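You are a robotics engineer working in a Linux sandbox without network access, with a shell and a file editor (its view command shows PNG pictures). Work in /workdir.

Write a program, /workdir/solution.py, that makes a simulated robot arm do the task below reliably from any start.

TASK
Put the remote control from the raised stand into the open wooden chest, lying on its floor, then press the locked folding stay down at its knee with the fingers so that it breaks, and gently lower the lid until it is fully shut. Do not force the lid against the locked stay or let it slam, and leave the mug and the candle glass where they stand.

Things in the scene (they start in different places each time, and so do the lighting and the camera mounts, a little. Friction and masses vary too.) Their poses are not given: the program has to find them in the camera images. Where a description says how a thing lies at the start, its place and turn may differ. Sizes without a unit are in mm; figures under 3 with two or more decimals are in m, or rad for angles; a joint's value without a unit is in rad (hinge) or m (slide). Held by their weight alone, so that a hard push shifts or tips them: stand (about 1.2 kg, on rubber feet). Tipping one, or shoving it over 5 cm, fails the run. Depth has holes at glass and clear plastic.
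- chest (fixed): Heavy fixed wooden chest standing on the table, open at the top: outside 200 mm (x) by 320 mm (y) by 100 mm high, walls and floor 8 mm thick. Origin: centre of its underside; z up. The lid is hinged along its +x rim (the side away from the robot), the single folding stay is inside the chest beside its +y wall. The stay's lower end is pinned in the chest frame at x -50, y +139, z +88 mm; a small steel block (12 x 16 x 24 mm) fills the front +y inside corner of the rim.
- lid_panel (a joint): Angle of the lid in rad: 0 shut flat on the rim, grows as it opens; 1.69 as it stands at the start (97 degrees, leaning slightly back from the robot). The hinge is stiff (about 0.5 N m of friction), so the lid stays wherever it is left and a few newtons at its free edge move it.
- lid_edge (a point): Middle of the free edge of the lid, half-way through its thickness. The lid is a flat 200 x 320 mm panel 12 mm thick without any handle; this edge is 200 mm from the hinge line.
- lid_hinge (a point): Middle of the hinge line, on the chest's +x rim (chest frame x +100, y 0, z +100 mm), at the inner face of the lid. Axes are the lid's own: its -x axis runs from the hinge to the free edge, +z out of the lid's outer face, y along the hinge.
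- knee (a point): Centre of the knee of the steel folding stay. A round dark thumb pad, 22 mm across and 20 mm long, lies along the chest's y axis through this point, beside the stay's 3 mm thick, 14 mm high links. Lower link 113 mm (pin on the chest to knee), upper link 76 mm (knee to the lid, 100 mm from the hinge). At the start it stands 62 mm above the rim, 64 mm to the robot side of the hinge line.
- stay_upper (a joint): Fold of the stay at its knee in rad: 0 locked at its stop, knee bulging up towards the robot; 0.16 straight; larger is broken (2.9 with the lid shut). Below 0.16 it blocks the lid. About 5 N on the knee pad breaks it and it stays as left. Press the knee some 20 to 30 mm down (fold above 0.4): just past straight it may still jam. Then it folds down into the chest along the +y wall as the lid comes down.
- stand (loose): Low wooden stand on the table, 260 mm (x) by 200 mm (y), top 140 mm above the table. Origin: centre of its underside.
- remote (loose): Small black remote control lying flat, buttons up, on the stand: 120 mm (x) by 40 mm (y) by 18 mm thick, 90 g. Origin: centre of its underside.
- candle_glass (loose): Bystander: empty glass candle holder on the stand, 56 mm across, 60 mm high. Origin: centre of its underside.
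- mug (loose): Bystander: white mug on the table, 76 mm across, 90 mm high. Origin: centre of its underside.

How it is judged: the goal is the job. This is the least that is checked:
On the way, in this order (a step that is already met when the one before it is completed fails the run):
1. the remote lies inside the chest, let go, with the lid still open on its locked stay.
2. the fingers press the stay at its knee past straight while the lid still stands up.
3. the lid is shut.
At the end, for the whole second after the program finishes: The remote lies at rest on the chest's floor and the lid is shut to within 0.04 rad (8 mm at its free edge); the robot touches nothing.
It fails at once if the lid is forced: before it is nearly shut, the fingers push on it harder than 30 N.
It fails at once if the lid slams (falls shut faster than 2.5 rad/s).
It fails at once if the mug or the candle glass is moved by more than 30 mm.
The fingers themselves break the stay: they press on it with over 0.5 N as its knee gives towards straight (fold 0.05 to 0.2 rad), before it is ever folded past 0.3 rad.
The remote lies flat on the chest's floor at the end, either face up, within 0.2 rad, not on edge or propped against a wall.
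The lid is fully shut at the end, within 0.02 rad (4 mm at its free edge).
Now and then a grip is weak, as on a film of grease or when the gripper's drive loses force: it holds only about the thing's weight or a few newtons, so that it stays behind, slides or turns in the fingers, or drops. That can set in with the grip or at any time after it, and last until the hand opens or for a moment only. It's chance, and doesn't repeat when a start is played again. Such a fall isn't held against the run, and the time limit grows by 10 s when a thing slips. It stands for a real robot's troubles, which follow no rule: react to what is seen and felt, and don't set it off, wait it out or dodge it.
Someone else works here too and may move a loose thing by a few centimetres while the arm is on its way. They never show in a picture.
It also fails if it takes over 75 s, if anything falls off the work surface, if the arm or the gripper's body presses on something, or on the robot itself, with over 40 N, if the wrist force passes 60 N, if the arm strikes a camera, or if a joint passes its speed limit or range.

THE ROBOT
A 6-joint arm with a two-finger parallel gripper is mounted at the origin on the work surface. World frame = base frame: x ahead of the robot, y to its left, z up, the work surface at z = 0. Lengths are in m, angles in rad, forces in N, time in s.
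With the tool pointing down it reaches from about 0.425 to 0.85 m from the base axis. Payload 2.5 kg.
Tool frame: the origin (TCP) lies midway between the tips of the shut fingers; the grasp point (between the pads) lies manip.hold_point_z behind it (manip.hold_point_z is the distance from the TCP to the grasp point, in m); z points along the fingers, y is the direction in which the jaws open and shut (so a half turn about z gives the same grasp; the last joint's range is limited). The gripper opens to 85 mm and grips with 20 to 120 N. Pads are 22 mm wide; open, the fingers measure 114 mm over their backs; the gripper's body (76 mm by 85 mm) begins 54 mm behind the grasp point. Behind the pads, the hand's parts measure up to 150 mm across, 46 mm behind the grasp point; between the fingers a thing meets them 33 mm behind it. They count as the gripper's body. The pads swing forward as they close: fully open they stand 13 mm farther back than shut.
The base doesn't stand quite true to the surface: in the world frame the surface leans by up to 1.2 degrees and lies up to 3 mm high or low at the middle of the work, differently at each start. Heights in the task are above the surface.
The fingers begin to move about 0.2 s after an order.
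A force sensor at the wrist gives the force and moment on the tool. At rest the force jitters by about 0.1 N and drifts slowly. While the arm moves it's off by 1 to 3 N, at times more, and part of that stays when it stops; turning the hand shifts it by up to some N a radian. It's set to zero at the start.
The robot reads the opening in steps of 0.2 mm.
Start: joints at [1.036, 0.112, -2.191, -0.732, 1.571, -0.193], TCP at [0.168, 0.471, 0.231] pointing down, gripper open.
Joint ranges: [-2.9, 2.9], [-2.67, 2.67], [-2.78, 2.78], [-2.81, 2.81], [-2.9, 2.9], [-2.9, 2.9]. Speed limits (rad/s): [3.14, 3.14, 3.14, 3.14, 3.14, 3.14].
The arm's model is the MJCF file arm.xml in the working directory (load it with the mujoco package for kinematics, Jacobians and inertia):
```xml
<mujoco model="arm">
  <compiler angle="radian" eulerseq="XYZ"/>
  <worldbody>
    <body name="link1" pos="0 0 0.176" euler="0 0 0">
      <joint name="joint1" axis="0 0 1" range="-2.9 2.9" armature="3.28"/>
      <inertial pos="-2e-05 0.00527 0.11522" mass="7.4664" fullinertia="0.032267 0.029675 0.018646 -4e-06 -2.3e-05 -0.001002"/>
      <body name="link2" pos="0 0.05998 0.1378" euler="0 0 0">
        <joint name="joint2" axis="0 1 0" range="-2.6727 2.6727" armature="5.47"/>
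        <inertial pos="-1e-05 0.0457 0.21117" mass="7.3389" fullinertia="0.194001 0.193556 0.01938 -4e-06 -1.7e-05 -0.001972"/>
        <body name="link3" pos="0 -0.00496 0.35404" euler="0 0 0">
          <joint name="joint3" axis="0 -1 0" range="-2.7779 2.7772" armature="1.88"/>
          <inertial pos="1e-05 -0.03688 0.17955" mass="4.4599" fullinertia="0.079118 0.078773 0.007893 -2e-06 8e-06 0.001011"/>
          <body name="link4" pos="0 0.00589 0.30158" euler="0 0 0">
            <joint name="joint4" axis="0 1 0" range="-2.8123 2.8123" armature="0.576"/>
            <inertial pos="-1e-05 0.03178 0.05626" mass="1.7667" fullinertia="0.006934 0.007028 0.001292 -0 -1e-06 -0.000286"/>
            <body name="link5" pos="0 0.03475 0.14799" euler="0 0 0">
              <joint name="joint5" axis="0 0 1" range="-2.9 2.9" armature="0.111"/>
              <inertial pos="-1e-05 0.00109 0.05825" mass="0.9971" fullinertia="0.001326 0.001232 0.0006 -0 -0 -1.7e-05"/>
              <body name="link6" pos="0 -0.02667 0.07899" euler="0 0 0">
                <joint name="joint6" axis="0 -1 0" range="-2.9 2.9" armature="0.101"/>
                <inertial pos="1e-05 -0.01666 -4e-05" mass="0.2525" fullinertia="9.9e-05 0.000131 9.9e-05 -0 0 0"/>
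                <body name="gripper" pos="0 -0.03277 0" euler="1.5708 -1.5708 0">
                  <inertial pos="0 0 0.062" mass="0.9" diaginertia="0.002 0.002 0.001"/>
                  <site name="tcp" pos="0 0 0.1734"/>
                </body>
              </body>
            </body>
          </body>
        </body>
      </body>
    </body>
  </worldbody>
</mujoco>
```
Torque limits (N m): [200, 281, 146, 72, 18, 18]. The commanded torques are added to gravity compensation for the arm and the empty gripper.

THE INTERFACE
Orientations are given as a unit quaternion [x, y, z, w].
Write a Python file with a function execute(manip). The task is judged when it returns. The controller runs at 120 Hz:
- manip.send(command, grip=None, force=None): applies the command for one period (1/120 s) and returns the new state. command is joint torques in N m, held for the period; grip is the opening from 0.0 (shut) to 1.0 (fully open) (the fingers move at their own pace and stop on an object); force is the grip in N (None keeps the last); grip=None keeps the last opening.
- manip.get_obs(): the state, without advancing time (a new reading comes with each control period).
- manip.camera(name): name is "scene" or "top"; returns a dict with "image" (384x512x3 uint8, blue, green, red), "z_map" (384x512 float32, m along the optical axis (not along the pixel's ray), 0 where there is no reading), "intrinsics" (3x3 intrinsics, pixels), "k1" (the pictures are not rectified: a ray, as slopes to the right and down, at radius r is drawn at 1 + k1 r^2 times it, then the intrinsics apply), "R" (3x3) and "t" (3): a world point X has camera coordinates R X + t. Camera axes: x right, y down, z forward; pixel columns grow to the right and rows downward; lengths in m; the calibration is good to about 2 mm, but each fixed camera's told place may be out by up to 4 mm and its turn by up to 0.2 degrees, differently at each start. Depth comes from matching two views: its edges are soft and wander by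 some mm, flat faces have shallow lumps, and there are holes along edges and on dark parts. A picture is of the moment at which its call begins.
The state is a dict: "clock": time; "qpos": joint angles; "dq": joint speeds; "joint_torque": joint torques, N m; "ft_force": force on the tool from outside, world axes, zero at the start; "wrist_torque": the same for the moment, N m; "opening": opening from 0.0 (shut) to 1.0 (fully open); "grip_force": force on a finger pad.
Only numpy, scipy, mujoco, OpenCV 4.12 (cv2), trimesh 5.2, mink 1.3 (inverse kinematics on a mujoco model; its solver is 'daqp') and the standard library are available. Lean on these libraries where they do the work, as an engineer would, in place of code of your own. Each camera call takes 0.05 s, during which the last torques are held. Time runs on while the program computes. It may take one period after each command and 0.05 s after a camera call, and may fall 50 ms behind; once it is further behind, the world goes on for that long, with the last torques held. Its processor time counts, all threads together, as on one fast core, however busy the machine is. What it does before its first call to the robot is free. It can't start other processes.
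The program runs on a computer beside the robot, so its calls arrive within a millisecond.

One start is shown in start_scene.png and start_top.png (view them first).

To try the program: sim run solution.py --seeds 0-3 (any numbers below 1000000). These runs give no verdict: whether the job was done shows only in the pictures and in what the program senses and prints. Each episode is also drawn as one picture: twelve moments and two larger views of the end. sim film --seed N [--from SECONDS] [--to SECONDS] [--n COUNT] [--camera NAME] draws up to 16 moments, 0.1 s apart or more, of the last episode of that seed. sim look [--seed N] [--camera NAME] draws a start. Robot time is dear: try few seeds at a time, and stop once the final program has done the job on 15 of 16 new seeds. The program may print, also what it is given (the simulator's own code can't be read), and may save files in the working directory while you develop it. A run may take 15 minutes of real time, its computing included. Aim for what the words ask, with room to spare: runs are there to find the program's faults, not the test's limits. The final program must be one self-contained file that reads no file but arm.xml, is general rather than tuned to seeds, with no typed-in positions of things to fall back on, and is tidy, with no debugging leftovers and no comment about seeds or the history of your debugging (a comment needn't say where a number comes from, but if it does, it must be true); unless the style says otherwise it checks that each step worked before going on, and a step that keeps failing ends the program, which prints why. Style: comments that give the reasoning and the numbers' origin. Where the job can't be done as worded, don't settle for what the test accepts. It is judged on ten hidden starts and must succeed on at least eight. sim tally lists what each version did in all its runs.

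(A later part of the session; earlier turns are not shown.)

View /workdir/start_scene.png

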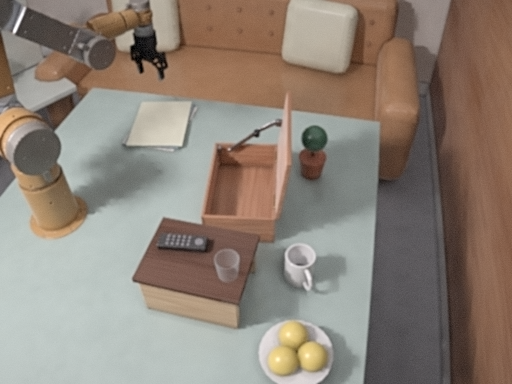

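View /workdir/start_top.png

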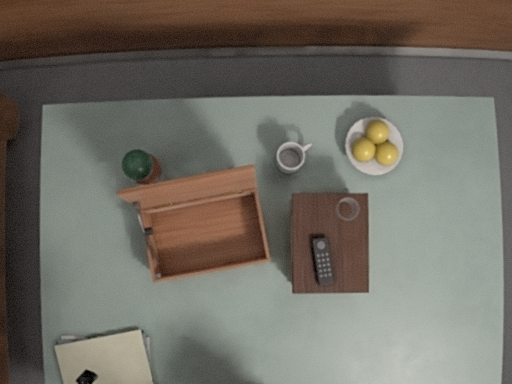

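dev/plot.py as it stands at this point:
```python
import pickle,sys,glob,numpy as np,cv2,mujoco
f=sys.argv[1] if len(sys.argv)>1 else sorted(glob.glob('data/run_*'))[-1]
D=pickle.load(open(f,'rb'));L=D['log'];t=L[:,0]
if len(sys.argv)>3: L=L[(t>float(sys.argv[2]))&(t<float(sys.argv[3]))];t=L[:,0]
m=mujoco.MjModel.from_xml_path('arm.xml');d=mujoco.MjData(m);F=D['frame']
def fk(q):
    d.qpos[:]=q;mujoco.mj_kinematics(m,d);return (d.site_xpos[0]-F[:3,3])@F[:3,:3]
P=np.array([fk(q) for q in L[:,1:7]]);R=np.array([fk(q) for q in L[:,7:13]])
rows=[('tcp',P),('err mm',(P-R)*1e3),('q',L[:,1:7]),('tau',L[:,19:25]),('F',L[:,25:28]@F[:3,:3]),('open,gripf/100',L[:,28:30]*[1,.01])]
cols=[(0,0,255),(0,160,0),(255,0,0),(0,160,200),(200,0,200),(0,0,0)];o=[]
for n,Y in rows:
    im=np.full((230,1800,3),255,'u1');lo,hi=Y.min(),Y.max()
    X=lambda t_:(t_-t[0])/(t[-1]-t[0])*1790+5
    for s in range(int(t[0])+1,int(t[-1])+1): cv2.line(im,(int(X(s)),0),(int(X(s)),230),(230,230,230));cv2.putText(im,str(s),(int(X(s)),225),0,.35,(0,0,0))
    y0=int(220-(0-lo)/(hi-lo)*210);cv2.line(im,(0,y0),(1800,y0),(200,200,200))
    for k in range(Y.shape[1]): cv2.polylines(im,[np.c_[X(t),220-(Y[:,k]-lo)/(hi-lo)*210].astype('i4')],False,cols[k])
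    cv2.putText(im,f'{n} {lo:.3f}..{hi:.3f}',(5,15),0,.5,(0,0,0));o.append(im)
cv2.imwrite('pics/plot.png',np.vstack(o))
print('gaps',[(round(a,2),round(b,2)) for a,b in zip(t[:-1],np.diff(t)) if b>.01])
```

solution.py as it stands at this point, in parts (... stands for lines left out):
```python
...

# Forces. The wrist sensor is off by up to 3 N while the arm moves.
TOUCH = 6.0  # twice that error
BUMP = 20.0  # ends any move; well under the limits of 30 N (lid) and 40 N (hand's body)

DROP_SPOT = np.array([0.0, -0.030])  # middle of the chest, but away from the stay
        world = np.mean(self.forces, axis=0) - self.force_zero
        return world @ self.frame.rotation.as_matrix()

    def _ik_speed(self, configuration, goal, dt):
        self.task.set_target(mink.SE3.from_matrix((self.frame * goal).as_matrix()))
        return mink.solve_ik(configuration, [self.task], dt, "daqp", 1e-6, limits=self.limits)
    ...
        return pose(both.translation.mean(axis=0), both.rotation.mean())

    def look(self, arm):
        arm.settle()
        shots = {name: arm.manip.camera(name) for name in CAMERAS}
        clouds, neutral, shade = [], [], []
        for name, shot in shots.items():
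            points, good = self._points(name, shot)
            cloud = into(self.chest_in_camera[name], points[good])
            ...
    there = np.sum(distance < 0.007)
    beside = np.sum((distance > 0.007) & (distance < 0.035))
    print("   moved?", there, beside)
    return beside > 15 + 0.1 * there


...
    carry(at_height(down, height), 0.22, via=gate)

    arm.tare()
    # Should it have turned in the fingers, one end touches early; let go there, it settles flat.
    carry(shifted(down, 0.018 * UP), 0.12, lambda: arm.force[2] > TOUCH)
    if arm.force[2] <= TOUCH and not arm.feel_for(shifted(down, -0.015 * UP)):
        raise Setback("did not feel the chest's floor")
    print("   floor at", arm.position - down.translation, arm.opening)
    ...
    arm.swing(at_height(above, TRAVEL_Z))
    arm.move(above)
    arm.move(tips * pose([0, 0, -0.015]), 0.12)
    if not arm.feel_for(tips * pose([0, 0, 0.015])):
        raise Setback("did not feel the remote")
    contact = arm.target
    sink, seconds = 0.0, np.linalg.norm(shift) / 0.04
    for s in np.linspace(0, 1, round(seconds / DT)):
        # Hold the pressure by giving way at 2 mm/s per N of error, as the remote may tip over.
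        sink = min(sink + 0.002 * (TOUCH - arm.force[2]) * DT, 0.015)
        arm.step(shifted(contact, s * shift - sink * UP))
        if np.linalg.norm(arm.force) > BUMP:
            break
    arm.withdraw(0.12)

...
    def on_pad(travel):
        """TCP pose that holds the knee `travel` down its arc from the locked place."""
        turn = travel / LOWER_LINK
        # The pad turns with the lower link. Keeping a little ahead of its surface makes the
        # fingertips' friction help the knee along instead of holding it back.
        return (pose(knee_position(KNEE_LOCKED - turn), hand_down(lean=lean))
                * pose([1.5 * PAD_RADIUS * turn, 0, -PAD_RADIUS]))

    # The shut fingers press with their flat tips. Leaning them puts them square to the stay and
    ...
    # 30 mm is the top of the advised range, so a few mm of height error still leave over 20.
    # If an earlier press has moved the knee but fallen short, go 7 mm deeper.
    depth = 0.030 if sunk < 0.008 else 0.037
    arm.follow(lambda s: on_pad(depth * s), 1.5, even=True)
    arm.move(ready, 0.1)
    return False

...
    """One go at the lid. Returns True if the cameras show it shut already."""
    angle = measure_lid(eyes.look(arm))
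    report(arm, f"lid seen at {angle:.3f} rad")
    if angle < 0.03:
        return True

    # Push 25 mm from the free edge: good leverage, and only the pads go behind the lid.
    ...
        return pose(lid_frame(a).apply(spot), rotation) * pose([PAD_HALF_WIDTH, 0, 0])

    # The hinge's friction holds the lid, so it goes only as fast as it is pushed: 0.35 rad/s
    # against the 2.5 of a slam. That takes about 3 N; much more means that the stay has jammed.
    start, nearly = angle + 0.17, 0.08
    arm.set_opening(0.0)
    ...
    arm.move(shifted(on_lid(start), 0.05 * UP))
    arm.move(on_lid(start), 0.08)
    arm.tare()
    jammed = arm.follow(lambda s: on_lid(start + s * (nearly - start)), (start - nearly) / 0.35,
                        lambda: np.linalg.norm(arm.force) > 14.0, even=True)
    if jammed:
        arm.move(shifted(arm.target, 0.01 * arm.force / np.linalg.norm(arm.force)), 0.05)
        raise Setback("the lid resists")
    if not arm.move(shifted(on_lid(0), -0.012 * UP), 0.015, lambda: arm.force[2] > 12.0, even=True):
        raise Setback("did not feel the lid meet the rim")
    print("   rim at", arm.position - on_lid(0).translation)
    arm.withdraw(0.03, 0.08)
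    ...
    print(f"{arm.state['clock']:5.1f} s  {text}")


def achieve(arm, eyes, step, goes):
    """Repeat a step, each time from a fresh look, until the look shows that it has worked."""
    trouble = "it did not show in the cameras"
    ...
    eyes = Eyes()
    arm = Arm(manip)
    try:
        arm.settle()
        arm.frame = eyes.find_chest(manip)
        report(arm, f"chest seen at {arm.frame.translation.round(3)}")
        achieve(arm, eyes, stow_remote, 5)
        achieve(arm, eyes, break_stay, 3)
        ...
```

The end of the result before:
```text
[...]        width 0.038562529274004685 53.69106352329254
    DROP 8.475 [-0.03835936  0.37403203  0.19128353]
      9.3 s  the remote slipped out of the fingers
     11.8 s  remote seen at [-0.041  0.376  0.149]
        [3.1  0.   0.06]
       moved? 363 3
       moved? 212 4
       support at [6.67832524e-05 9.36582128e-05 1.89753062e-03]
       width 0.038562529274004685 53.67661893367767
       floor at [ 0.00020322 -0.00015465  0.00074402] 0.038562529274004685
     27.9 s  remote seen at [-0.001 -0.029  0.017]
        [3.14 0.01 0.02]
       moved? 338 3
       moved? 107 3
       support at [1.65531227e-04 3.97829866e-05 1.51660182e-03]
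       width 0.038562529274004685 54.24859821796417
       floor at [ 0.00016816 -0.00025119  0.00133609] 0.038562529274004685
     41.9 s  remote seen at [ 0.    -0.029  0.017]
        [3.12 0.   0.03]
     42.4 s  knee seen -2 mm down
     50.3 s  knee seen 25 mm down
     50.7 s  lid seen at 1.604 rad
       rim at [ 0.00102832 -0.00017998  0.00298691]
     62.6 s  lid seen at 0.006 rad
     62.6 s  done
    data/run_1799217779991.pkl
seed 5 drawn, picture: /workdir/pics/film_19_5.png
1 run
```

```bash
cd /workdir; python dev/plot.py data/run_1799217602116.pkl 21 44; cp pics/plot.png pics/plot1.png; python dev/plot.py data/run_1799217779991.pkl 43 61;  sim film --seed 1 --from 30 --to 33 --n 8
```

View /workdir/pics/plot1.png

View /workdir/pics/plot.png

```text
gaps [(np.float64(27.25), np.float64(0.21)), (np.float64(27.71), np.float64(0.11)), (np.float64(34.48), np.float64(0.11)), (np.float64(34.83), np.float64(0.11))]
gaps [(np.float64(50.32), np.float64(0.11)), (np.float64(50.68), np.float64(0.11))]
picture: /workdir/pics/part_1_1.png
```

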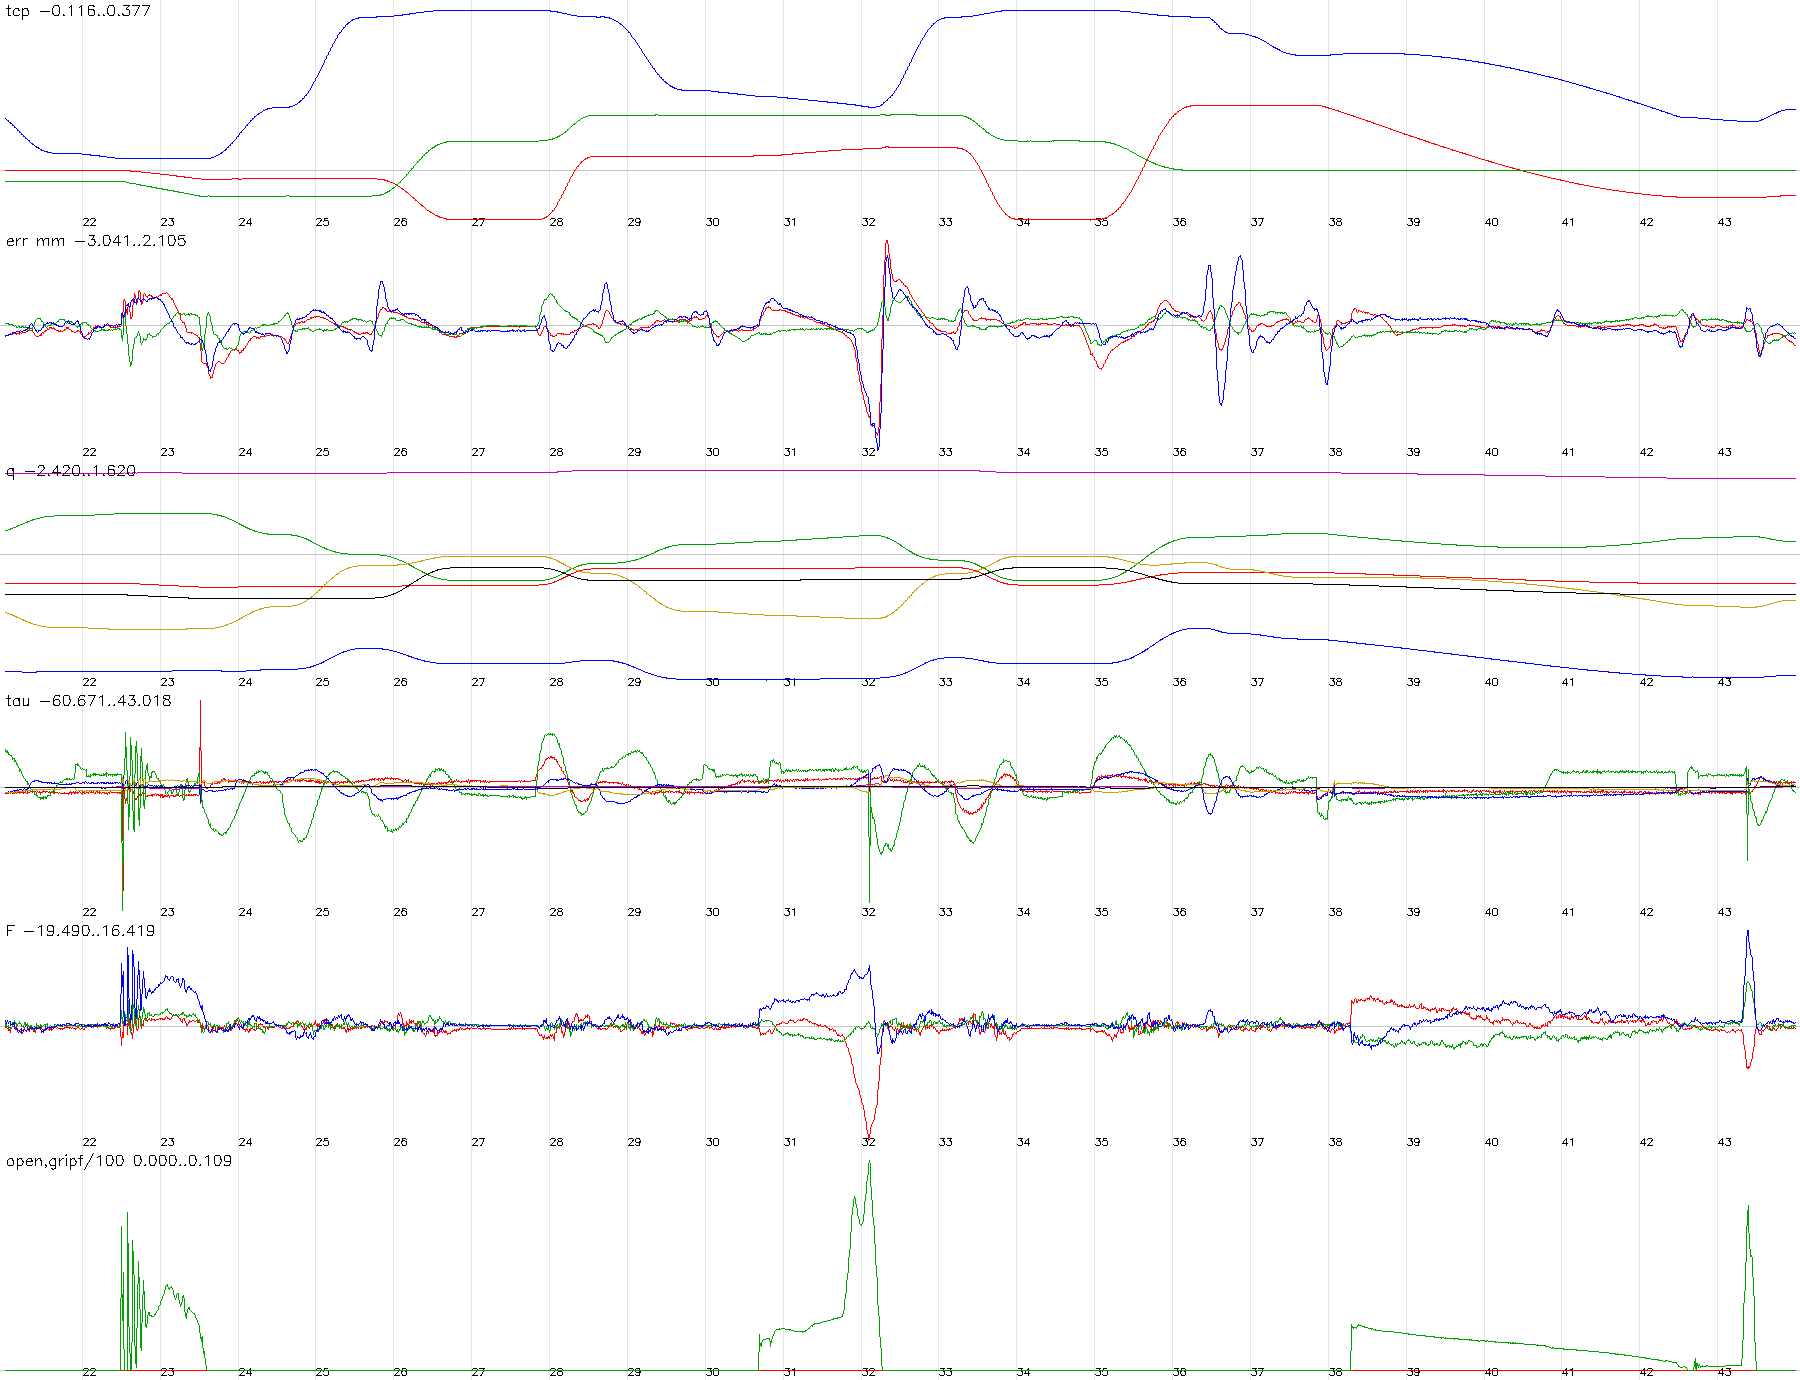

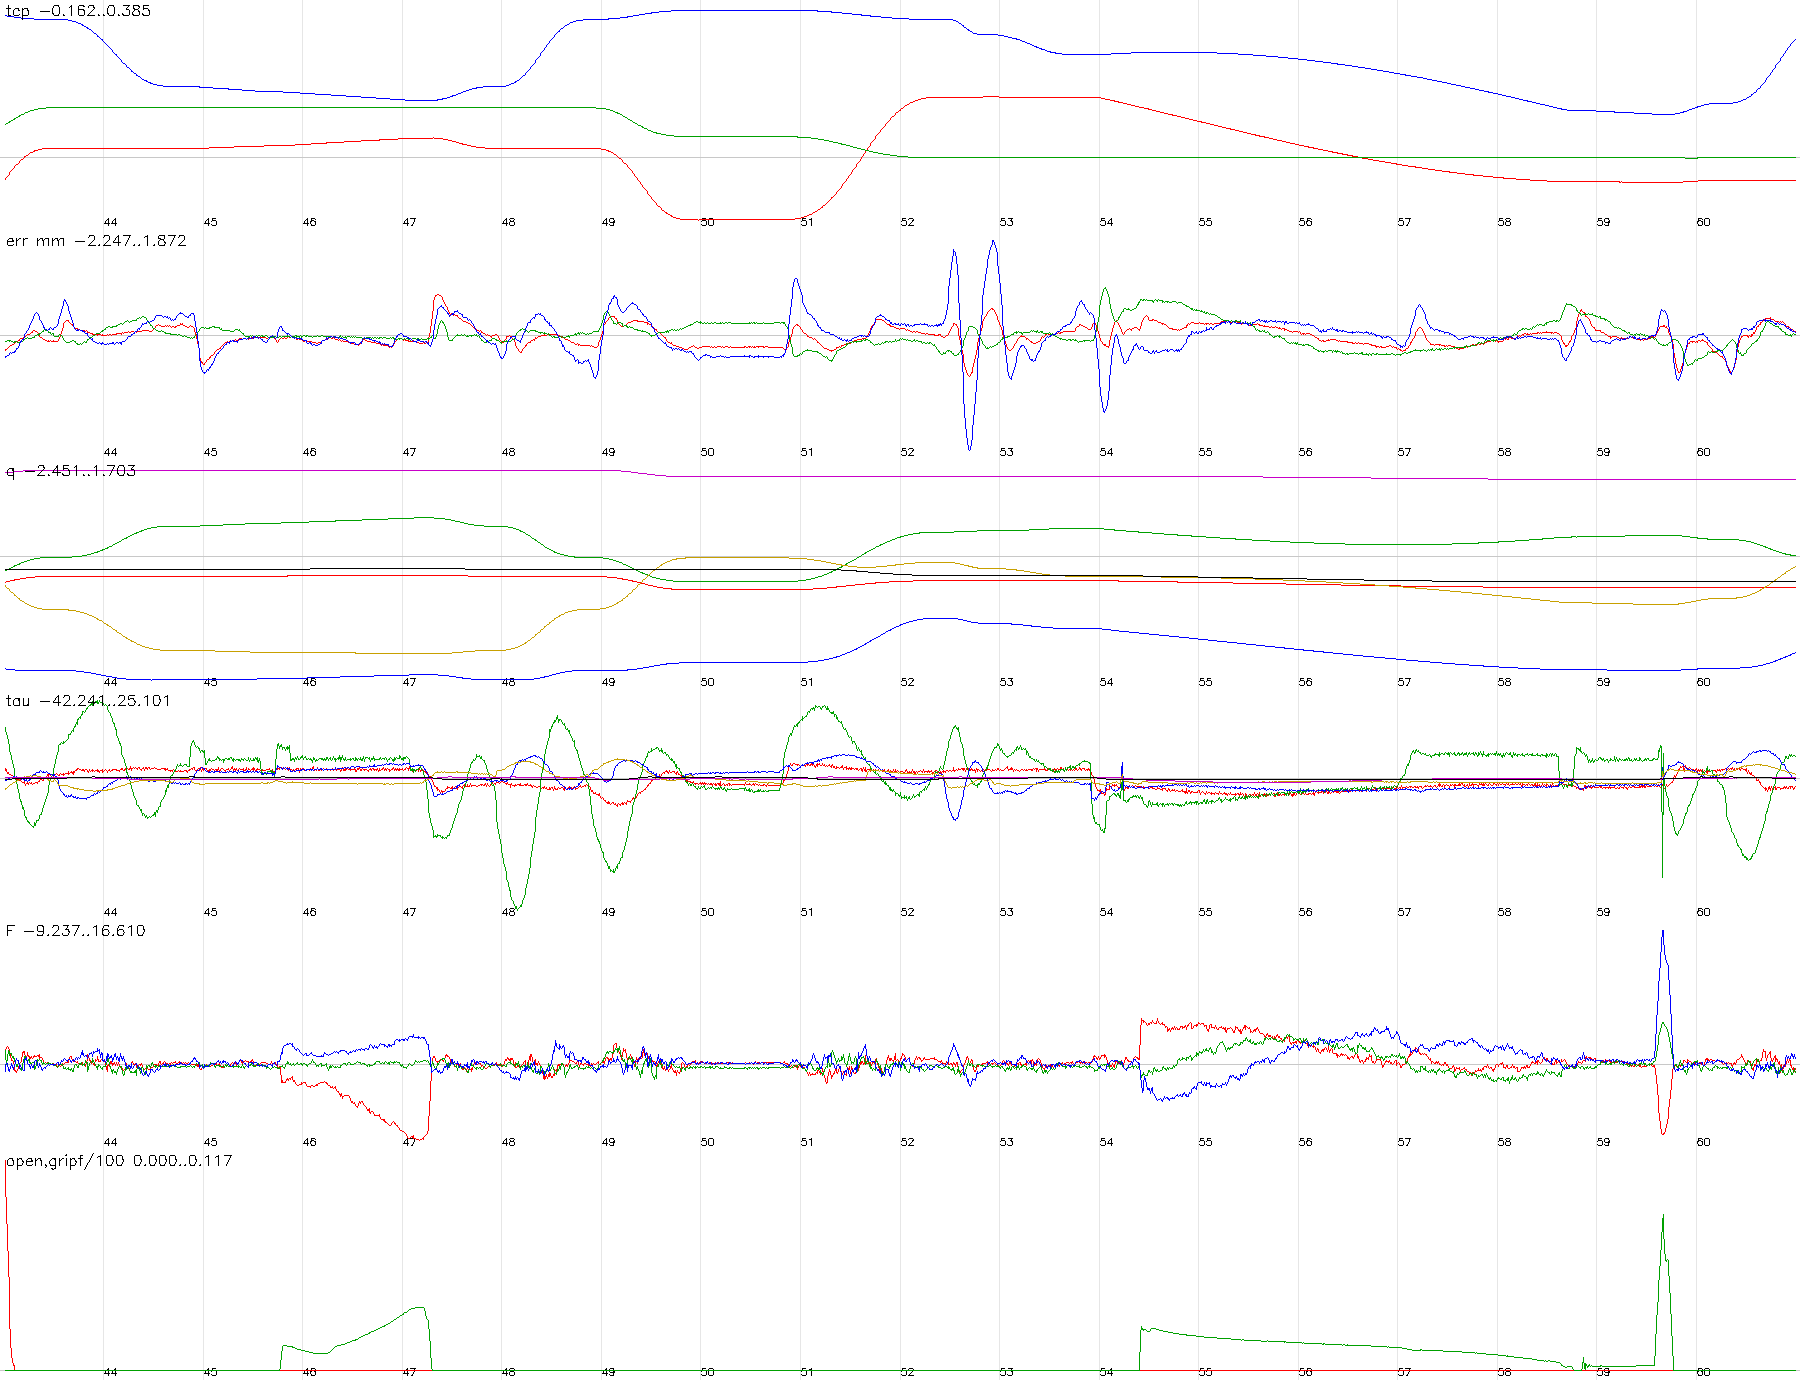

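```bash
cd /workdir; python - <<'E'
import re
s=open('solution.py').read()
def rep(a,b):
    global s
    assert s.count(a)==1,(s.count(a),a)
    s=s.replace(a,b)
s=re.sub(r'\n *print\("   [^\n]*','',s)
rep("""        # The pad turns with the lower link. Keeping a little ahead of its surface makes the
        # fingertips' friction help the knee along instead of holding it back.
        return (pose(knee_position(KNEE_LOCKED - turn), hand_down(lean=lean))
                * pose([1.5 * PAD_RADIUS * turn, 0, -PAD_RADIUS]))""","""        # The pad turns with the lower link; the tips go with its surface so as not to rub. They
        # sit 3 mm back and 6 mm inboard of its middle to miss the steepening upper link.
        return (pose(knee_position(KNEE_LOCKED - turn) - [0, 0.006, 0], hand_down(lean=lean))
                * pose([1.2 * PAD_RADIUS * turn - 0.003, 0, -PAD_RADIUS]))""")
rep("""    arm.follow(lambda s: on_pad(depth * s), 1.5, even=True)
""","""    arm.follow(lambda s: on_pad(depth * s), 1.5, arm.resisted, even=True)
""")
rep("""    jammed = arm.follow(lambda s: on_lid(start + s * (nearly - start)), (start - nearly) / 0.35,
                        lambda: np.linalg.norm(arm.force) > 14.0, even=True)
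    if jammed:""","""    if arm.follow(lambda s: on_lid(start + s * (nearly - start)), (start - nearly) / 0.35,
                  arm.resisted, even=True):""")
rep("That takes about 3 N; much more","That takes up to 7 N as measured; much more")
rep('''    def _ik_speed(''','''    def resisted(self):
        return np.linalg.norm(self.force) > JAM

    def _ik_speed(''')
rep("BUMP = 20.0","JAM = 16.0  # ends a push on the knee or the lid, which take up to 11 N as measured\nBUMP = 22.0")
rep("""    if not arm.move(shifted(on_lid(0), -0.012 * UP), 0.015, lambda: arm.force[2] > 12.0, even=True):
""","""    # Home by feel, with more force than the hinge needs, so that only the rim can stop it.
    if not arm.move(shifted(on_lid(0), -0.012 * UP), 0.015, lambda: arm.force[2] > 12, even=True):
""")
rep("    if angle < 0.03:\n","    if angle < 0.02:  # pressed onto the rim it reads under 0.01\n")
rep("""    # Should it have turned in the fingers, one end touches early; let go there, it settles flat.
""","""    # Should it have turned in the fingers, one end touches early and the rest is done slowly.
""")
rep("if arm.force[2] <= TOUCH and not arm.feel_for(","if not arm.feel_for(")
rep("beside > 15 + 0.1 * there","beside > 12 + 0.05 * there  # in place, soft edges leave up to 10 points beside it")
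rep("""at 2 mm/s per N of error, as the remote may tip over.
        sink = min(sink + 0.002 *""","""at 1 mm/s per N of error, as the remote may tip over.
        sink = min(sink + 0.001 *""")
rep("        if np.linalg.norm(arm.force) > BUMP:\n            break","        if arm.resisted():\n            break")
rep("""        arm.settle()
        arm.frame = eyes.find_chest(manip)
        report(arm, f"chest seen at {arm.frame.translation.round(3)}")
""","""        achieve(arm, eyes, locate_chest, 2)
""")
rep('''def achieve(''','''def locate_chest(arm, eyes):
    arm.settle()
    arm.frame = eyes.find_chest(arm.manip)
    report(arm, f"chest seen at {arm.frame.translation.round(3)}")
    return True


def achieve(''')
open('solution.py','w').write(s)
E
cat solution.py; awk 'length>100' solution.py
```

```text
"""Put the remote into the chest, break the lid's stay at its knee and shut the lid.

The chest is fixed, so it is located once and everything afterwards, seeing and moving, is
done in its frame: origin at the centre of its underside, x towards the hinge, z up from the
table. That also takes care of the table's lean.

Sizes of things and of the hand are from the task description unless a comment says
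otherwise. Speeds, margins and thresholds are design choices. Units: m, rad, N, s.
"""
from collections import deque
from dataclasses import dataclass
from itertools import product

import cv2
import mink
import mujoco
import numpy as np
from scipy import ndimage
from scipy.interpolate import PchipInterpolator
from scipy.optimize import least_squares
from scipy.spatial.distance import cdist
from scipy.spatial.transform import RigidTransform, Rotation

DT = 1 / 120
CAMERAS = ("top", "scene")
UP = np.array([0.0, 0.0, 1.0])

# The things.
CHEST_HALF = np.array([0.100, 0.160])
RIM, WALL = 0.100, 0.008
HINGE = np.array([0.100, 0.0, 0.100])
LID_LENGTH, LID_THICKNESS, LID_OPEN = 0.200, 0.012, 1.69
STAY_PIN = np.array([-0.050, 0.139, 0.088])
LOWER_LINK, PAD_RADIUS = 0.113, 0.011
PAD_Y = 0.130  # middle of the thumb pad, as measured in the depth images
# The knee is described by the lower link's slope. Locked, it stands 74 mm above its pin and
# 86 mm behind it.
KNEE_LOCKED = np.arctan2(0.074, 0.086)
KNEE_BROKEN = 0.018  # knee travel for a fold of 0.4 rad: 0.4 * 113 * 76 / (113 + 76) mm
STAND_TOP = 0.140
REMOTE_HALF = np.array([0.060, 0.020, 0.009])
GLASS_RADIUS, GLASS_HEIGHT = 0.028, 0.060

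# The hand.
MAX_OPENING = 0.085
PAD_HALF_WIDTH = 0.011
EMPTY = 0.010  # an opening too small for the remote, which is 18 mm at its thinnest
GRIP_FORCE = 50.0  # ample for 90 g, and it keeps the remote from pivoting between the pads

# Heights of the TCP.
TRAVEL_Z = 0.36  # 60 mm over the open lid's edge
CARRY_Z = 0.225  # 25 mm over the glass and the stay; no higher, so that a fall stays short

# Forces. The wrist sensor is off by up to 3 N while the arm moves.
TOUCH = 6.0  # twice that error
JAM = 16.0  # ends a push on the knee or the lid, which take up to 11 N as measured
BUMP = 22.0  # ends any move; well under the limits of 30 N (lid) and 40 N (hand's body)

DROP_SPOT = np.array([0.0, -0.030])  # middle of the chest, but away from the stay


class Setback(Exception):
    """A step did not work; it may be tried again after a fresh look."""


class GiveUp(Exception):
    """The job cannot be finished."""


# ---------------------------------------------------------------------------- geometry

def pose(position, rotation=None):
    return RigidTransform.from_components(
        position, Rotation.identity() if rotation is None else rotation)


def shifted(transform, offset):
    return pose(transform.translation + offset, transform.rotation)


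def at_height(transform, z):
    return shifted(transform, UP * (z - transform.translation[2]))


def level(transform):
    """The same place and turn seen from above, but flat on z = 0."""
    yaw = transform.rotation.as_euler("ZYX")[0]
    return pose(transform.translation * [1, 1, 0], Rotation.from_euler("z", yaw))


def into(frame, points):
    """Coordinates of the points in the given frame."""
    return (points - frame.translation) @ frame.rotation.as_matrix()


def hand_down(yaw=0.0, lean=0.0, roll=0.0):
    """Fingers down with the jaws along y; lean > 0 points them towards the hinge side."""
    return Rotation.from_euler("ZYX", [yaw, -lean, np.pi + roll])


def box_distance(points, half):
    """Signed distance to a box centred on the origin."""
    excess = np.abs(points) - half
    return np.linalg.norm(np.maximum(excess, 0), axis=-1) + np.minimum(excess.max(axis=-1), 0)


def box_points(frame, half, step=0.008):
    """A grid of points on a box's surface."""
    axes = [np.linspace(-h, h, int(2 * h / step) + 2) for h in half]
    grid = np.stack(np.meshgrid(*axes), axis=-1).reshape(-1, 3)
    return frame.apply(grid[box_distance(grid, half) > -1e-6])


def chest_boards(lid_angle):
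    """The four walls and the lid, each as (pose, half sizes)."""
    hx, hy = CHEST_HALF
    boards = []
    for side in (-1, 1):
        boards.append((pose([side * (hx - WALL / 2), 0, RIM / 2]), (WALL / 2, hy, RIM / 2)))
        boards.append((pose([0, side * (hy - WALL / 2), RIM / 2]), (hx, WALL / 2, RIM / 2)))
    boards.append((lid_frame(lid_angle) * pose([-LID_LENGTH / 2, 0, LID_THICKNESS / 2]),
                   (LID_LENGTH / 2, hy, LID_THICKNESS / 2)))
    return boards


def stay_box():
    """A box round the locked stay and its pad, as (pose, half sizes)."""
    top = lid_frame(LID_OPEN).apply([-LID_LENGTH / 2, STAY_PIN[1], 0])
    run, _, rise = top - STAY_PIN
    middle = (STAY_PIN + top) / 2 + [0, -0.008, 0.004]  # pad inside the links, knee above them
    return (pose(middle, Rotation.from_euler("y", -np.arctan2(rise, run))),
            (np.hypot(run, rise) / 2, 0.012, 0.015))


def lid_frame(angle):
    return pose(HINGE, Rotation.from_euler("y", angle))


def knee_position(slope):
    return np.array([STAY_PIN[0] + LOWER_LINK * np.cos(slope), PAD_Y,
                     STAY_PIN[2] + LOWER_LINK * np.sin(slope)])


def over_chest(points, margin=0.0):
    return np.all(np.abs(points[..., :2]) < CHEST_HALF + margin, axis=-1)


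def pad_setback(opening):
    """How far the fingertips stand behind the TCP: 13 mm fully open, on a roughly round arc."""
    return 0.013 * (opening / MAX_OPENING) ** 2


def inside_hand(tips, opening, points, margin):
    """Which points lie in the hand's outline, or in the room it sweeps coming straight in.

    `tips` is the tool frame moved to the fingertips. The outline is taken on the large side.
    """
    x, y, z = into(tips, points).T
    back = opening / 2 + 0.0145  # 114 mm over the backs at 85 mm of opening
    widest = 0.075 if opening > 0 else 0.065  # shut, 125 mm across in the depth images
    half_y = np.interp(-z, [0.0, 0.030, 0.060], [back, back + 0.004, widest])
    half_x = np.interp(-z, [0.030, 0.035, 0.060, 0.065], [PAD_HALF_WIDTH, 0.020, 0.020, 0.040])
    return (z < 0) & (np.abs(x) < half_x + margin) & (np.abs(y) < half_y + margin)


# ---------------------------------------------------------------------------- the arm

class Arm:
    """Follows TCP paths: mink gives the joint reference, a PID with feedforward tracks it."""

    # About 22 rad/s and near critical damping for the inertias in arm.xml; the light wrist
    # joints are set faster so that friction leaves them no larger an error.
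    KP = np.array([3200.0, 4000.0, 1800.0, 600.0, 150.0, 100.0])
    KD = np.array([220.0, 280.0, 110.0, 34.0, 6.0, 4.5])
    KI = 4.0 * KP
    # 70 % of the dry friction fitted to logged moves, as it differs from start to start.
    FRICTION = 0.7 * np.array([2.7, 5.7, 2.3, 1.6, 0.34, 0.35])
    TORQUE_LIMIT = np.array([200.0, 281.0, 146.0, 72.0, 18.0, 18.0])
    JOINT_SPEED = 2.2  # 70 % of the limit

    def __init__(self, manip):
        self.manip = manip
        self.model = mujoco.MjModel.from_xml_path("arm.xml")
        self.model.opt.gravity[:] = 0  # the robot compensates gravity itself
        self.data = mujoco.MjData(self.model)
        self.reference = mink.Configuration(self.model)
        self.task = mink.FrameTask("tcp", "site", position_cost=1.0, orientation_cost=0.3)
        self.limits = [
            mink.ConfigurationLimit(self.model, min_distance_from_limits=0.08),
            mink.VelocityLimit(self.model, {f"joint{i}": self.JOINT_SPEED for i in range(1, 7)})]
        self.frame = RigidTransform.identity()  # the frame that poses and forces are given in
        self.state = manip.get_obs()
        self.reference.update(self.state["qpos"])
        self.speed = np.zeros(6)
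        self.integral = np.zeros(6)
        self.torques = deque(maxlen=10)
        self.forces = deque([np.zeros(3)], maxlen=3)
        self.force_zero = np.zeros(3)
        self.grip = 1.0

    @property
    def base(self):
        return self.frame.inv().translation

    @property
    def target(self):
        """The pose that the TCP is being held at."""
        world = self.reference.get_transform_frame_to_world("tcp", "site").as_matrix()
        return self.frame.inv() * RigidTransform.from_matrix(world)

    @property
    def position(self):
        """Where the TCP is by the encoders."""
        self.data.qpos[:] = self.state["qpos"]
        mujoco.mj_kinematics(self.model, self.data)
        return into(self.frame, self.data.site("tcp").xpos)

    @property
    def opening(self):
        return self.state["opening"] * MAX_OPENING

    @property
    def force(self):
        """Force on the tool since the last tare."""
        world = np.mean(self.forces, axis=0) - self.force_zero
        return world @ self.frame.rotation.as_matrix()

    def resisted(self):
        return np.linalg.norm(self.force) > JAM

    def _ik_speed(self, configuration, goal, dt):
        self.task.set_target(mink.SE3.from_matrix((self.frame * goal).as_matrix()))
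        return mink.solve_ik(configuration, [self.task], dt, "daqp", 1e-6, limits=self.limits)

    def can_reach(self, goal, obstacles=None, room=0.16):
        """Whether the arm can come down to `goal` from above, its forearm clear of obstacles.

        On the way joint 4 passes the shoulder, `room` in front of it at least. By arm.xml the
        elbow's range ends at 0.13 m.
        """
        trial = mink.Configuration(self.model, self.reference.q)
        for _ in range(20):
            trial.integrate_inplace(self._ik_speed(trial, goal, 0.1), 0.1)
        joint4, joint6 = (trial.data.body(name).xpos for name in ("link4", "link6"))
        ahead = joint4[0] * np.cos(trial.q[0]) + joint4[1] * np.sin(trial.q[0])
        if np.linalg.norm(self.task.compute_error(trial)) > 0.002 or ahead < room:
            return False
        if obstacles is None:
            return True
        forearm = into(self.frame, np.linspace(joint4, joint6, 8))
        # The forearm is about 45 mm in radius in the depth images.
        return cdist(forearm, obstacles).min() > 0.055

    def step(self, goal=None):
        """One control period towards `goal`, or standing still."""
        self._track(np.zeros(6) if goal is None else self._ik_speed(self.reference, goal, DT))

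    def brake(self):
        """Run out a move that was ended early, in 0.1 s."""
        for speed in np.linspace(self.speed, 0, 12):
            self._track(speed)

    def _track(self, speed):
        q = self.reference.q
        self.reference.integrate_inplace(speed, DT)
        # Clipped because a move that ends on contact stops within one period.
        acceleration = np.clip((speed - self.speed) / DT, -8.0, 8.0)
        mean_speed = (speed + self.speed) / 2
        self.speed = speed

        self.data.qpos[:], self.data.qvel[:], self.data.qacc[:] = q, mean_speed, acceleration
        mujoco.mj_inverse(self.model, self.data)
        error = q - self.state["qpos"]
        cap = 0.08 * self.TORQUE_LIMIT  # enough for friction, too little to wind up on contact
        self.integral = np.clip(self.integral + self.KI * error * DT, -cap, cap)
        torque = (self.data.qfrc_inverse + self.FRICTION * np.tanh(mean_speed / 0.01)
                  + self.KP * error + self.integral + self.KD * (mean_speed - self.state["dq"]))
        self._send(np.clip(torque, -self.TORQUE_LIMIT, self.TORQUE_LIMIT))

    def _send(self, torque):
        self.torques.append(torque)
        self.state = self.manip.send(torque, grip=self.grip, force=GRIP_FORCE)
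        self.forces.append(self.state["ft_force"])

    def wait(self, seconds):
        for _ in range(round(seconds / DT)):
            self.step()

    def settle(self):
        """Come to rest and leave a noise-free torque on, to be held while we look and think."""
        self.wait(0.25)
        self._send(np.mean(self.torques, axis=0))

    def tare(self):
        self.wait(0.15)
        self.force_zero = np.mean(self.forces, axis=0)

    def set_opening(self, width):
        """Order an opening; the fingers move while the arm does other things."""
        self.grip = width / MAX_OPENING

    def wait_for_fingers(self):
        self.wait(0.25)  # they start 0.2 s after an order
        for _ in range(25):
            before = self.opening
            self.wait(0.1)
            if abs(self.opening - before) < 0.0005:
                return

    def follow(self, path, seconds, until=None, even=False):
        """Follow path(0..1). Returns True if `until()` ended the move early.

        `even` keeps a constant speed between short ramps, for moves that end on contact.
        """
        phase = np.linspace(0, 1, round(max(seconds, 0.3) / DT) + 2)[1:-1]
        rate = np.sin(np.pi * phase) ** 2
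        if even:
            rate = np.minimum(1.0, np.minimum(phase, 1 - phase) * seconds / 0.15)
        for s in np.cumsum(rate) / rate.sum():
            self.step(path(s))
            if until is not None and until():
                return True
            # Only force against the motion counts, so that backing off is always possible.
            ahead = path(s + 1e-3).translation - path(s).translation
            if np.linalg.norm(self.force) > BUMP and self.force @ ahead < 0:
                raise Setback(f"bumped into something at {self.position.round(3)}")
        if np.linalg.norm(self.target.translation - path(1.0).translation) > 0.005:
            raise Setback(f"cannot reach {path(1.0).translation.round(3)}")
        return False

    def move(self, goal, speed=0.2, until=None, even=False, via=None):
        """Move at the given mean speed: straight, or on a smooth curve through the point `via`."""
        start = self.target
        points = [start.translation, *([] if via is None else [via]), goal.translation]
        lengths = np.r_[0, np.cumsum(np.linalg.norm(np.diff(points, axis=0), axis=1) + 1e-4)]
        curve = PchipInterpolator(lengths / lengths[-1], points)  # never overshoots its points
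        turn = (goal.rotation * start.rotation.inv()).as_rotvec()
        seconds = max(lengths[-1] / speed, np.linalg.norm(turn) / 0.8) + 0.25
        return self.follow(lambda s: pose(curve(s), Rotation.from_rotvec(s * turn) * start.rotation),
                           seconds, until, even)

    def swing(self, goal):
        """Long move on an arc round the base, which keeps the hand away from the shoulder."""
        ends = [self.frame * self.target, self.frame * goal]
        azimuth = [np.arctan2(end.translation[1], end.translation[0]) for end in ends]
        first, last = [pose(np.zeros(3), Rotation.from_euler("z", -a)) * end
                       for a, end in zip(azimuth, ends)]
        travel = last.translation - first.translation
        turn = (last.rotation * first.rotation.inv()).as_rotvec()
        sweep = azimuth[1] - azimuth[0]
        back = self.frame.inv()

        def path(s):
            base = pose(np.zeros(3), Rotation.from_euler("z", azimuth[0] + s * sweep))
< truncated lines 355-636 >
... its free edge gives depth."""
    x, _, z = (view.points[np.abs(view.points[:, 1]) < CHEST_HALF[1] - 0.01] - HINGE).T
    radius, bearing = np.hypot(x, z), np.arctan2(z, -x)
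    panel = ((radius > 0.12) & (radius < LID_LENGTH + 0.008)
             & (bearing > -0.02) & (bearing < LID_OPEN + 0.15))
    if panel.sum() < 20:
        raise Setback("the lid is not in sight")
    # Taken for points of its outer face, as they are when it is low and precision matters.
    return np.median(bearing[panel] - LID_THICKNESS / radius[panel])


# ---------------------------------------------------------------------------- the remote

@dataclass
class Grasp:
    tips: RigidTransform  # tool frame at the fingertips, level with the remote's underside
    width: float  # of the remote between the pads
    opening: float  # of the jaws on the way in


def lies_flat(remote):
    return abs(remote.rotation.apply(UP)[2]) > np.cos(0.17)


def is_stowed(remote):
    """Flat on the floor, and short of where the knee pad comes down when the lid shuts."""
    body = box_points(remote, REMOTE_HALF)
    under_stay = (body[:, 1] > PAD_Y - 0.015) & (body[:, 0] > 0.015) & (body[:, 0] < 0.075)
    return (over_chest(remote.translation) and lies_flat(remote) and not under_stay.any()
            and remote.translation[2] < WALL + REMOTE_HALF[2] + 0.006)


def wrist_friendly(arm, spot, rotation):
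    """Of a hand's turn and its equal half turn, the one nearer the middle of joint 6's range."""
    if rotation.apply([1, 0, 0]) @ (spot - arm.base) < 0:
        return rotation * Rotation.from_euler("z", np.pi)
    return rotation


def plan_grasp(arm, remote, obstacles):
    """A grasp from above across the remote, as near its middle as there is room, or None."""
    axes = remote.rotation.as_matrix().T
    across = 1 if abs(axes[1, 2]) < abs(axes[2, 2]) else 2  # the more level of its cross axes
    jaws = axes[across].copy()
    if abs(jaws[2]) < 0.17:  # so little roll is noise in the fit
        jaws[2] = 0
    rotation = Rotation.align_vectors([jaws, -UP], np.eye(3)[1:], [np.inf, 1])[0]
    rotation = wrist_friendly(arm, remote.translation, rotation)
    down = rotation.apply(UP)
    width = 2 * REMOTE_HALF[across]
    # From the centre line out through the underside, but no more than the pads' length in.
    depth = np.min(REMOTE_HALF / np.maximum(np.abs(axes @ down), 1e-6))
    depth = min(depth, 0.040 - depth)
    for spare, offset in product((0.030, 0.018), (0, 0.02, -0.02, 0.035, -0.035)):
        tips = pose(remote.translation + offset * axes[0] + depth * down, rotation)
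        above_support = tips * pose([0, 0, -0.007])
        if (not inside_hand(above_support, width + spare, obstacles, 0.004).any()
                and arm.can_reach(tips, obstacles)):
            return Grasp(tips, width, width + spare)
    return None


def pick_up(arm, eyes, remote, grasp):
    """Grip the remote. Returns its pose in the tool frame."""
    def tcp_at(height):
        return grasp.tips * pose([0, 0, pad_setback(grasp.opening) - height])

    arm.set_opening(grasp.opening)
    arm.rise()
    arm.swing(at_height(tcp_at(0.10), TRAVEL_Z))
    if abs(grasp.tips.rotation.apply(UP)[2]) < 0.99:
        arm.move(tcp_at(0.10))
    # Someone may have moved it meanwhile: look before the fingers go beside it, and after.
    top = box_points(remote, REMOTE_HALF)[:, 2].max() - grasp.tips.translation[2]
    for height in (top + 0.025, 0.012):
        if arm.move(tcp_at(height), 0.2 if height > top else 0.05,
                    lambda: height < top and arm.force[2] > TOUCH):
            raise Setback("a finger landed on top of something")
        if has_moved(eyes.look(arm), remote, grasp.tips * pose([0, 0, -height]), grasp.opening):
            raise Setback("the remote has been moved")
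        arm.tare()

    # The cameras give heights to some 5 mm, a lot on 18 mm, so feel for the support. Then
    # go up by what the pads will swing forward, and 2 mm more.
    if arm.feel_for(tcp_at(-0.010)):
        arm.withdraw(pad_setback(grasp.opening) - pad_setback(grasp.width) + 0.003)
        lift = 0.002
    else:
        arm.move(tcp_at(0.004))
        lift = 0.0
    arm.set_opening(0.0)
    arm.wait_for_fingers()
    if abs(arm.opening - grasp.width) > 0.006:
        raise Setback(f"the fingers closed to {arm.opening * 1000:.0f} mm, not on the remote")
    if arm.state["grip_force"] < GRIP_FORCE / 3:
        raise Setback("the grip is too weak to lift with")
    return (grasp.tips * pose([0, 0, pad_setback(grasp.width) - lift])).inv() * remote


def lay_in_chest(arm, in_hand, width):
    """Carry the remote to the chest, lower it until it touches the floor and let go."""
    def lost():
        return arm.opening < EMPTY

    def carry(goal, speed, touching=lambda: False, via=None):
        arm.move(goal, speed, lambda: lost() or touching(), via=via)
        if lost():
            arm.brake()
            raise Setback("the remote slipped out of the fingers")

    # Lengthwise along x it has 32 mm to spare at each end and the hand's wide side has the
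    # chest's length. If it is held on edge, a 35 degree roll (it stands only up to 24) makes
    # it settle on its face.
    rotation = hand_down(roll=0.6 if width < 2 * REMOTE_HALF[1] else 0.0)
    body = box_points(pose(np.zeros(3), rotation) * in_hand, REMOTE_HALF)
    hang = -body[:, 2].min()
    down = pose([*(DROP_SPOT - body[:, :2].mean(axis=0)), WALL + hang], rotation)

    inside = over_chest(arm.target.translation)
    height = (RIM + 0.02 if inside else CARRY_Z) + hang
    carry(at_height(arm.target, max(height, arm.target.translation[2] + 0.02)), 0.15)
    # Hand and remote reach 80 mm out from the TCP and the lid is at x = 120 mm at this height,
    # so x must be down to 20 mm by the time the chest's side is 90 mm away.
    x, y, _ = arm.target.translation
    side = CHEST_HALF[1] + 0.09
    gate = [0.02, np.clip(y, -side, side), height] if x > 0.02 and not inside else None
    carry(at_height(down, height), 0.22, via=gate)

    arm.tare()
    # Should it have turned in the fingers, one end touches early and the rest is done slowly.
    carry(shifted(down, 0.018 * UP), 0.12, lambda: arm.force[2] > TOUCH)
    if not arm.feel_for(shifted(down, -0.015 * UP)):
        raise Setback("did not feel the chest's floor")
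    arm.move(shifted(arm.target, 0.001 * UP))


def plan_drag(arm, remote, obstacles):
    """Where to put a fingertip on the remote, and the shortest drag that frees it, or None."""
    def clearance(place):
        return box_distance(into(place, obstacles), REMOTE_HALF).min()

    body = box_points(remote, REMOTE_HALF)
    along = remote.rotation.apply([1, 0, 0])
    touches = []
    for (lean, roll), yaw, offset in product(((0, 0), (0.3, 0), (-0.3, 0), (0, 0.3), (0, -0.3)),
                                             np.arange(6) * np.pi / 6, (0, 0.04, -0.04)):
        spot = remote.translation + offset * along
        spot[2] = body[np.linalg.norm((body - spot)[:, :2], axis=1) < 0.012, 2].max()
        tips = pose(spot, wrist_friendly(arm, spot, hand_down(yaw, lean, roll)))
        if (not inside_hand(tips, 0.0, obstacles, 0.003).any()
                and arm.can_reach(tips * pose([0, 0, -0.12])) and arm.can_reach(tips, obstacles)):
            touches.append(tips)
        if len(touches) == 8:  # choice enough, and the clock is running
            break

    for distance, heading in product((0.04, 0.08, 0.12), np.arange(12) * np.pi / 6):
        shift = distance * np.array([np.cos(heading), np.sin(heading), 0])
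        way = [shifted(remote, shift * s) for s in (0.25, 0.5, 0.75, 1.0)]
        if min(clearance(on_way) for on_way in way) < min(clearance(remote), 0) - 0.003:
            continue
        if not is_stowed(way[-1]) and plan_grasp(arm, way[-1], obstacles) is None:
            continue
        for tips in touches:
            if (not any(inside_hand(shifted(tips, shift * s), 0.0, obstacles, 0.003).any()
                        for s in (0.5, 1.0)) and arm.can_reach(shifted(tips, shift), obstacles)):
                return tips, shift
    return None


def drag(arm, tips, shift):
    """Slide the remote under the shut fingertips, whose rubber grips it better than wood does."""
    above = tips * pose([0, 0, -0.12])
    arm.set_opening(0.0)
    arm.rise()
    arm.swing(at_height(above, TRAVEL_Z))
    arm.move(above)
    arm.move(tips * pose([0, 0, -0.015]), 0.12)
    if not arm.feel_for(tips * pose([0, 0, 0.015])):
        raise Setback("did not feel the remote")
    contact = arm.target
    sink, seconds = 0.0, np.linalg.norm(shift) / 0.04
    for s in np.linspace(0, 1, round(seconds / DT)):
        # Hold the pressure by giving way at 1 mm/s per N of error, as the remote may tip over.
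        sink = min(sink + 0.001 * (TOUCH - arm.force[2]) * DT, 0.015)
        arm.step(shifted(contact, s * shift - sink * UP))
        if arm.resisted():
            break
    arm.withdraw(0.12)


def let_go(arm):
    """Open just enough to free the remote, as there may be a wall close by."""
    if arm.grip == 0.0 and arm.opening > EMPTY:
        arm.set_opening(min(arm.opening + 0.022, MAX_OPENING))
        arm.wait_for_fingers()


def stow_remote(arm, eyes):
    """One go at the remote. Returns True if the cameras show it stowed already."""
    view = eyes.look(arm)
    stand = find_stand(view)
    remote = find_remote(view, stand)
    report(arm, f"remote seen at {remote.translation.round(3)}")
    if is_stowed(remote):
        return True
    obstacles = find_obstacles(view, stand, remote)
    if (grasp := plan_grasp(arm, remote, obstacles)) is not None:
        lay_in_chest(arm, pick_up(arm, eyes, remote, grasp), grasp.width)
    elif (way_out := plan_drag(arm, remote, obstacles)) is not None:
        report(arm, "no room for the jaws, dragging it clear")
        drag(arm, *way_out)
    else:
        raise Setback("the remote lies where the fingers cannot get at it")
    return False


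# ---------------------------------------------------------------------------- stay and lid

def break_stay(arm, eyes):
    """One go at the knee. Returns True if the cameras show it broken already."""
    sunk = (KNEE_LOCKED - measure_knee(eyes.look(arm))) * LOWER_LINK
    report(arm, f"knee seen {sunk * 1000:.0f} mm down")
    if sunk > KNEE_BROKEN:
        return True

    def on_pad(travel):
        """TCP pose that holds the knee `travel` down its arc from the locked place."""
        turn = travel / LOWER_LINK
        # The pad turns with the lower link; the tips go with its surface so as not to rub. They
        # sit 3 mm back and 6 mm inboard of its middle to miss the steepening upper link.
        return (pose(knee_position(KNEE_LOCKED - turn) - [0, 0.006, 0], hand_down(lean=lean))
                * pose([1.2 * PAD_RADIUS * turn - 0.003, 0, -PAD_RADIUS]))

    # The shut fingers press with their flat tips. Leaning them puts them square to the stay and
    # the hand far from the lid, but draws the wrist in, so lean only as far as leaves the elbow
    # ample room. At 6 degrees the hand's body still clears the lid by 20 mm.
    for lean in np.radians([24, 18, 12, 6]):
        ready = on_pad(0) * pose([0, 0, -0.015])
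        if arm.can_reach(ready, room=0.20):
            break

    arm.set_opening(0.0)
    arm.swing(at_height(ready, TRAVEL_Z))
    arm.move(ready, 0.18)
    arm.tare()
    arm.move(on_pad(0), 0.025, even=True)
    # 30 mm is the top of the advised range, so a few mm of height error still leave over 20.
    # If an earlier press has moved the knee but fallen short, go 7 mm deeper.
    depth = 0.030 if sunk < 0.008 else 0.037
    arm.follow(lambda s: on_pad(depth * s), 1.5, arm.resisted, even=True)
    arm.move(ready, 0.1)
    return False


def shut_lid(arm, eyes):
    """One go at the lid. Returns True if the cameras show it shut already."""
    angle = measure_lid(eyes.look(arm))
    report(arm, f"lid seen at {angle:.3f} rad")
    if angle < 0.02:  # pressed onto the rim it reads under 0.01
        return True

    # Push 25 mm from the free edge: good leverage, and only the pads go behind the lid.
    spot = [-LID_LENGTH + 0.025, 0.0, LID_THICKNESS]

    def on_lid(a):
        """TCP pose with the fingertips' near edge on the lid's outer face at angle a."""
        # Leaning in towards the end keeps the same edge in contact and the wrist farther out.
        rotation = hand_down(lean=-0.15 * np.clip(1 - a / LID_OPEN, 0, 1))
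        return pose(lid_frame(a).apply(spot), rotation) * pose([PAD_HALF_WIDTH, 0, 0])

    # The hinge's friction holds the lid, so it goes only as fast as it is pushed: 0.35 rad/s
    # against the 2.5 of a slam. That takes up to 7 N as measured; much more means that the stay has jammed.
    start, nearly = angle + 0.17, 0.08
    arm.set_opening(0.0)
    arm.swing(at_height(on_lid(start), TRAVEL_Z))
    arm.move(shifted(on_lid(start), 0.05 * UP))
    arm.move(on_lid(start), 0.08)
    arm.tare()
    if arm.follow(lambda s: on_lid(start + s * (nearly - start)), (start - nearly) / 0.35,
                  arm.resisted, even=True):
        arm.move(shifted(arm.target, 0.01 * arm.force / np.linalg.norm(arm.force)), 0.05)
        raise Setback("the lid resists")
    # Home by feel, with more force than the hinge needs, so that only the rim can stop it.
    if not arm.move(shifted(on_lid(0), -0.012 * UP), 0.015, lambda: arm.force[2] > 12, even=True):
        raise Setback("did not feel the lid meet the rim")
    arm.withdraw(0.03, 0.08)
    return False


# ---------------------------------------------------------------------------- the job

def report(arm, text):
    print(f"{arm.state['clock']:5.1f} s  {text}")


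def locate_chest(arm, eyes):
    arm.settle()
    arm.frame = eyes.find_chest(arm.manip)
    report(arm, f"chest seen at {arm.frame.translation.round(3)}")
    return True


def achieve(arm, eyes, step, goes):
    """Repeat a step, each time from a fresh look, until the look shows that it has worked."""
    trouble = "it did not show in the cameras"
    for _ in range(goes + 1):
        try:
            if step(arm, eyes):
                return
        except Setback as setback:
            trouble = str(setback)
            report(arm, trouble)
        let_go(arm)
        arm.park()
    raise GiveUp(f"{step.__name__} keeps failing: {trouble}")


def execute(manip):
    eyes = Eyes()
    arm = Arm(manip)
    try:
        achieve(arm, eyes, locate_chest, 2)
        achieve(arm, eyes, stow_remote, 5)
        achieve(arm, eyes, break_stay, 3)
        achieve(arm, eyes, shut_lid, 3)
        report(arm, "done")
    except (Setback, GiveUp) as reason:
        report(arm, f"giving up: {reason}")
    arm.settle()
        return self.follow(lambda s: pose(curve(s), Rotation.from_rotvec(s * turn) * start.rotation),
    # against the 2.5 of a slam. That takes up to 7 N as measured; much more means that the stay has jammed.
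```

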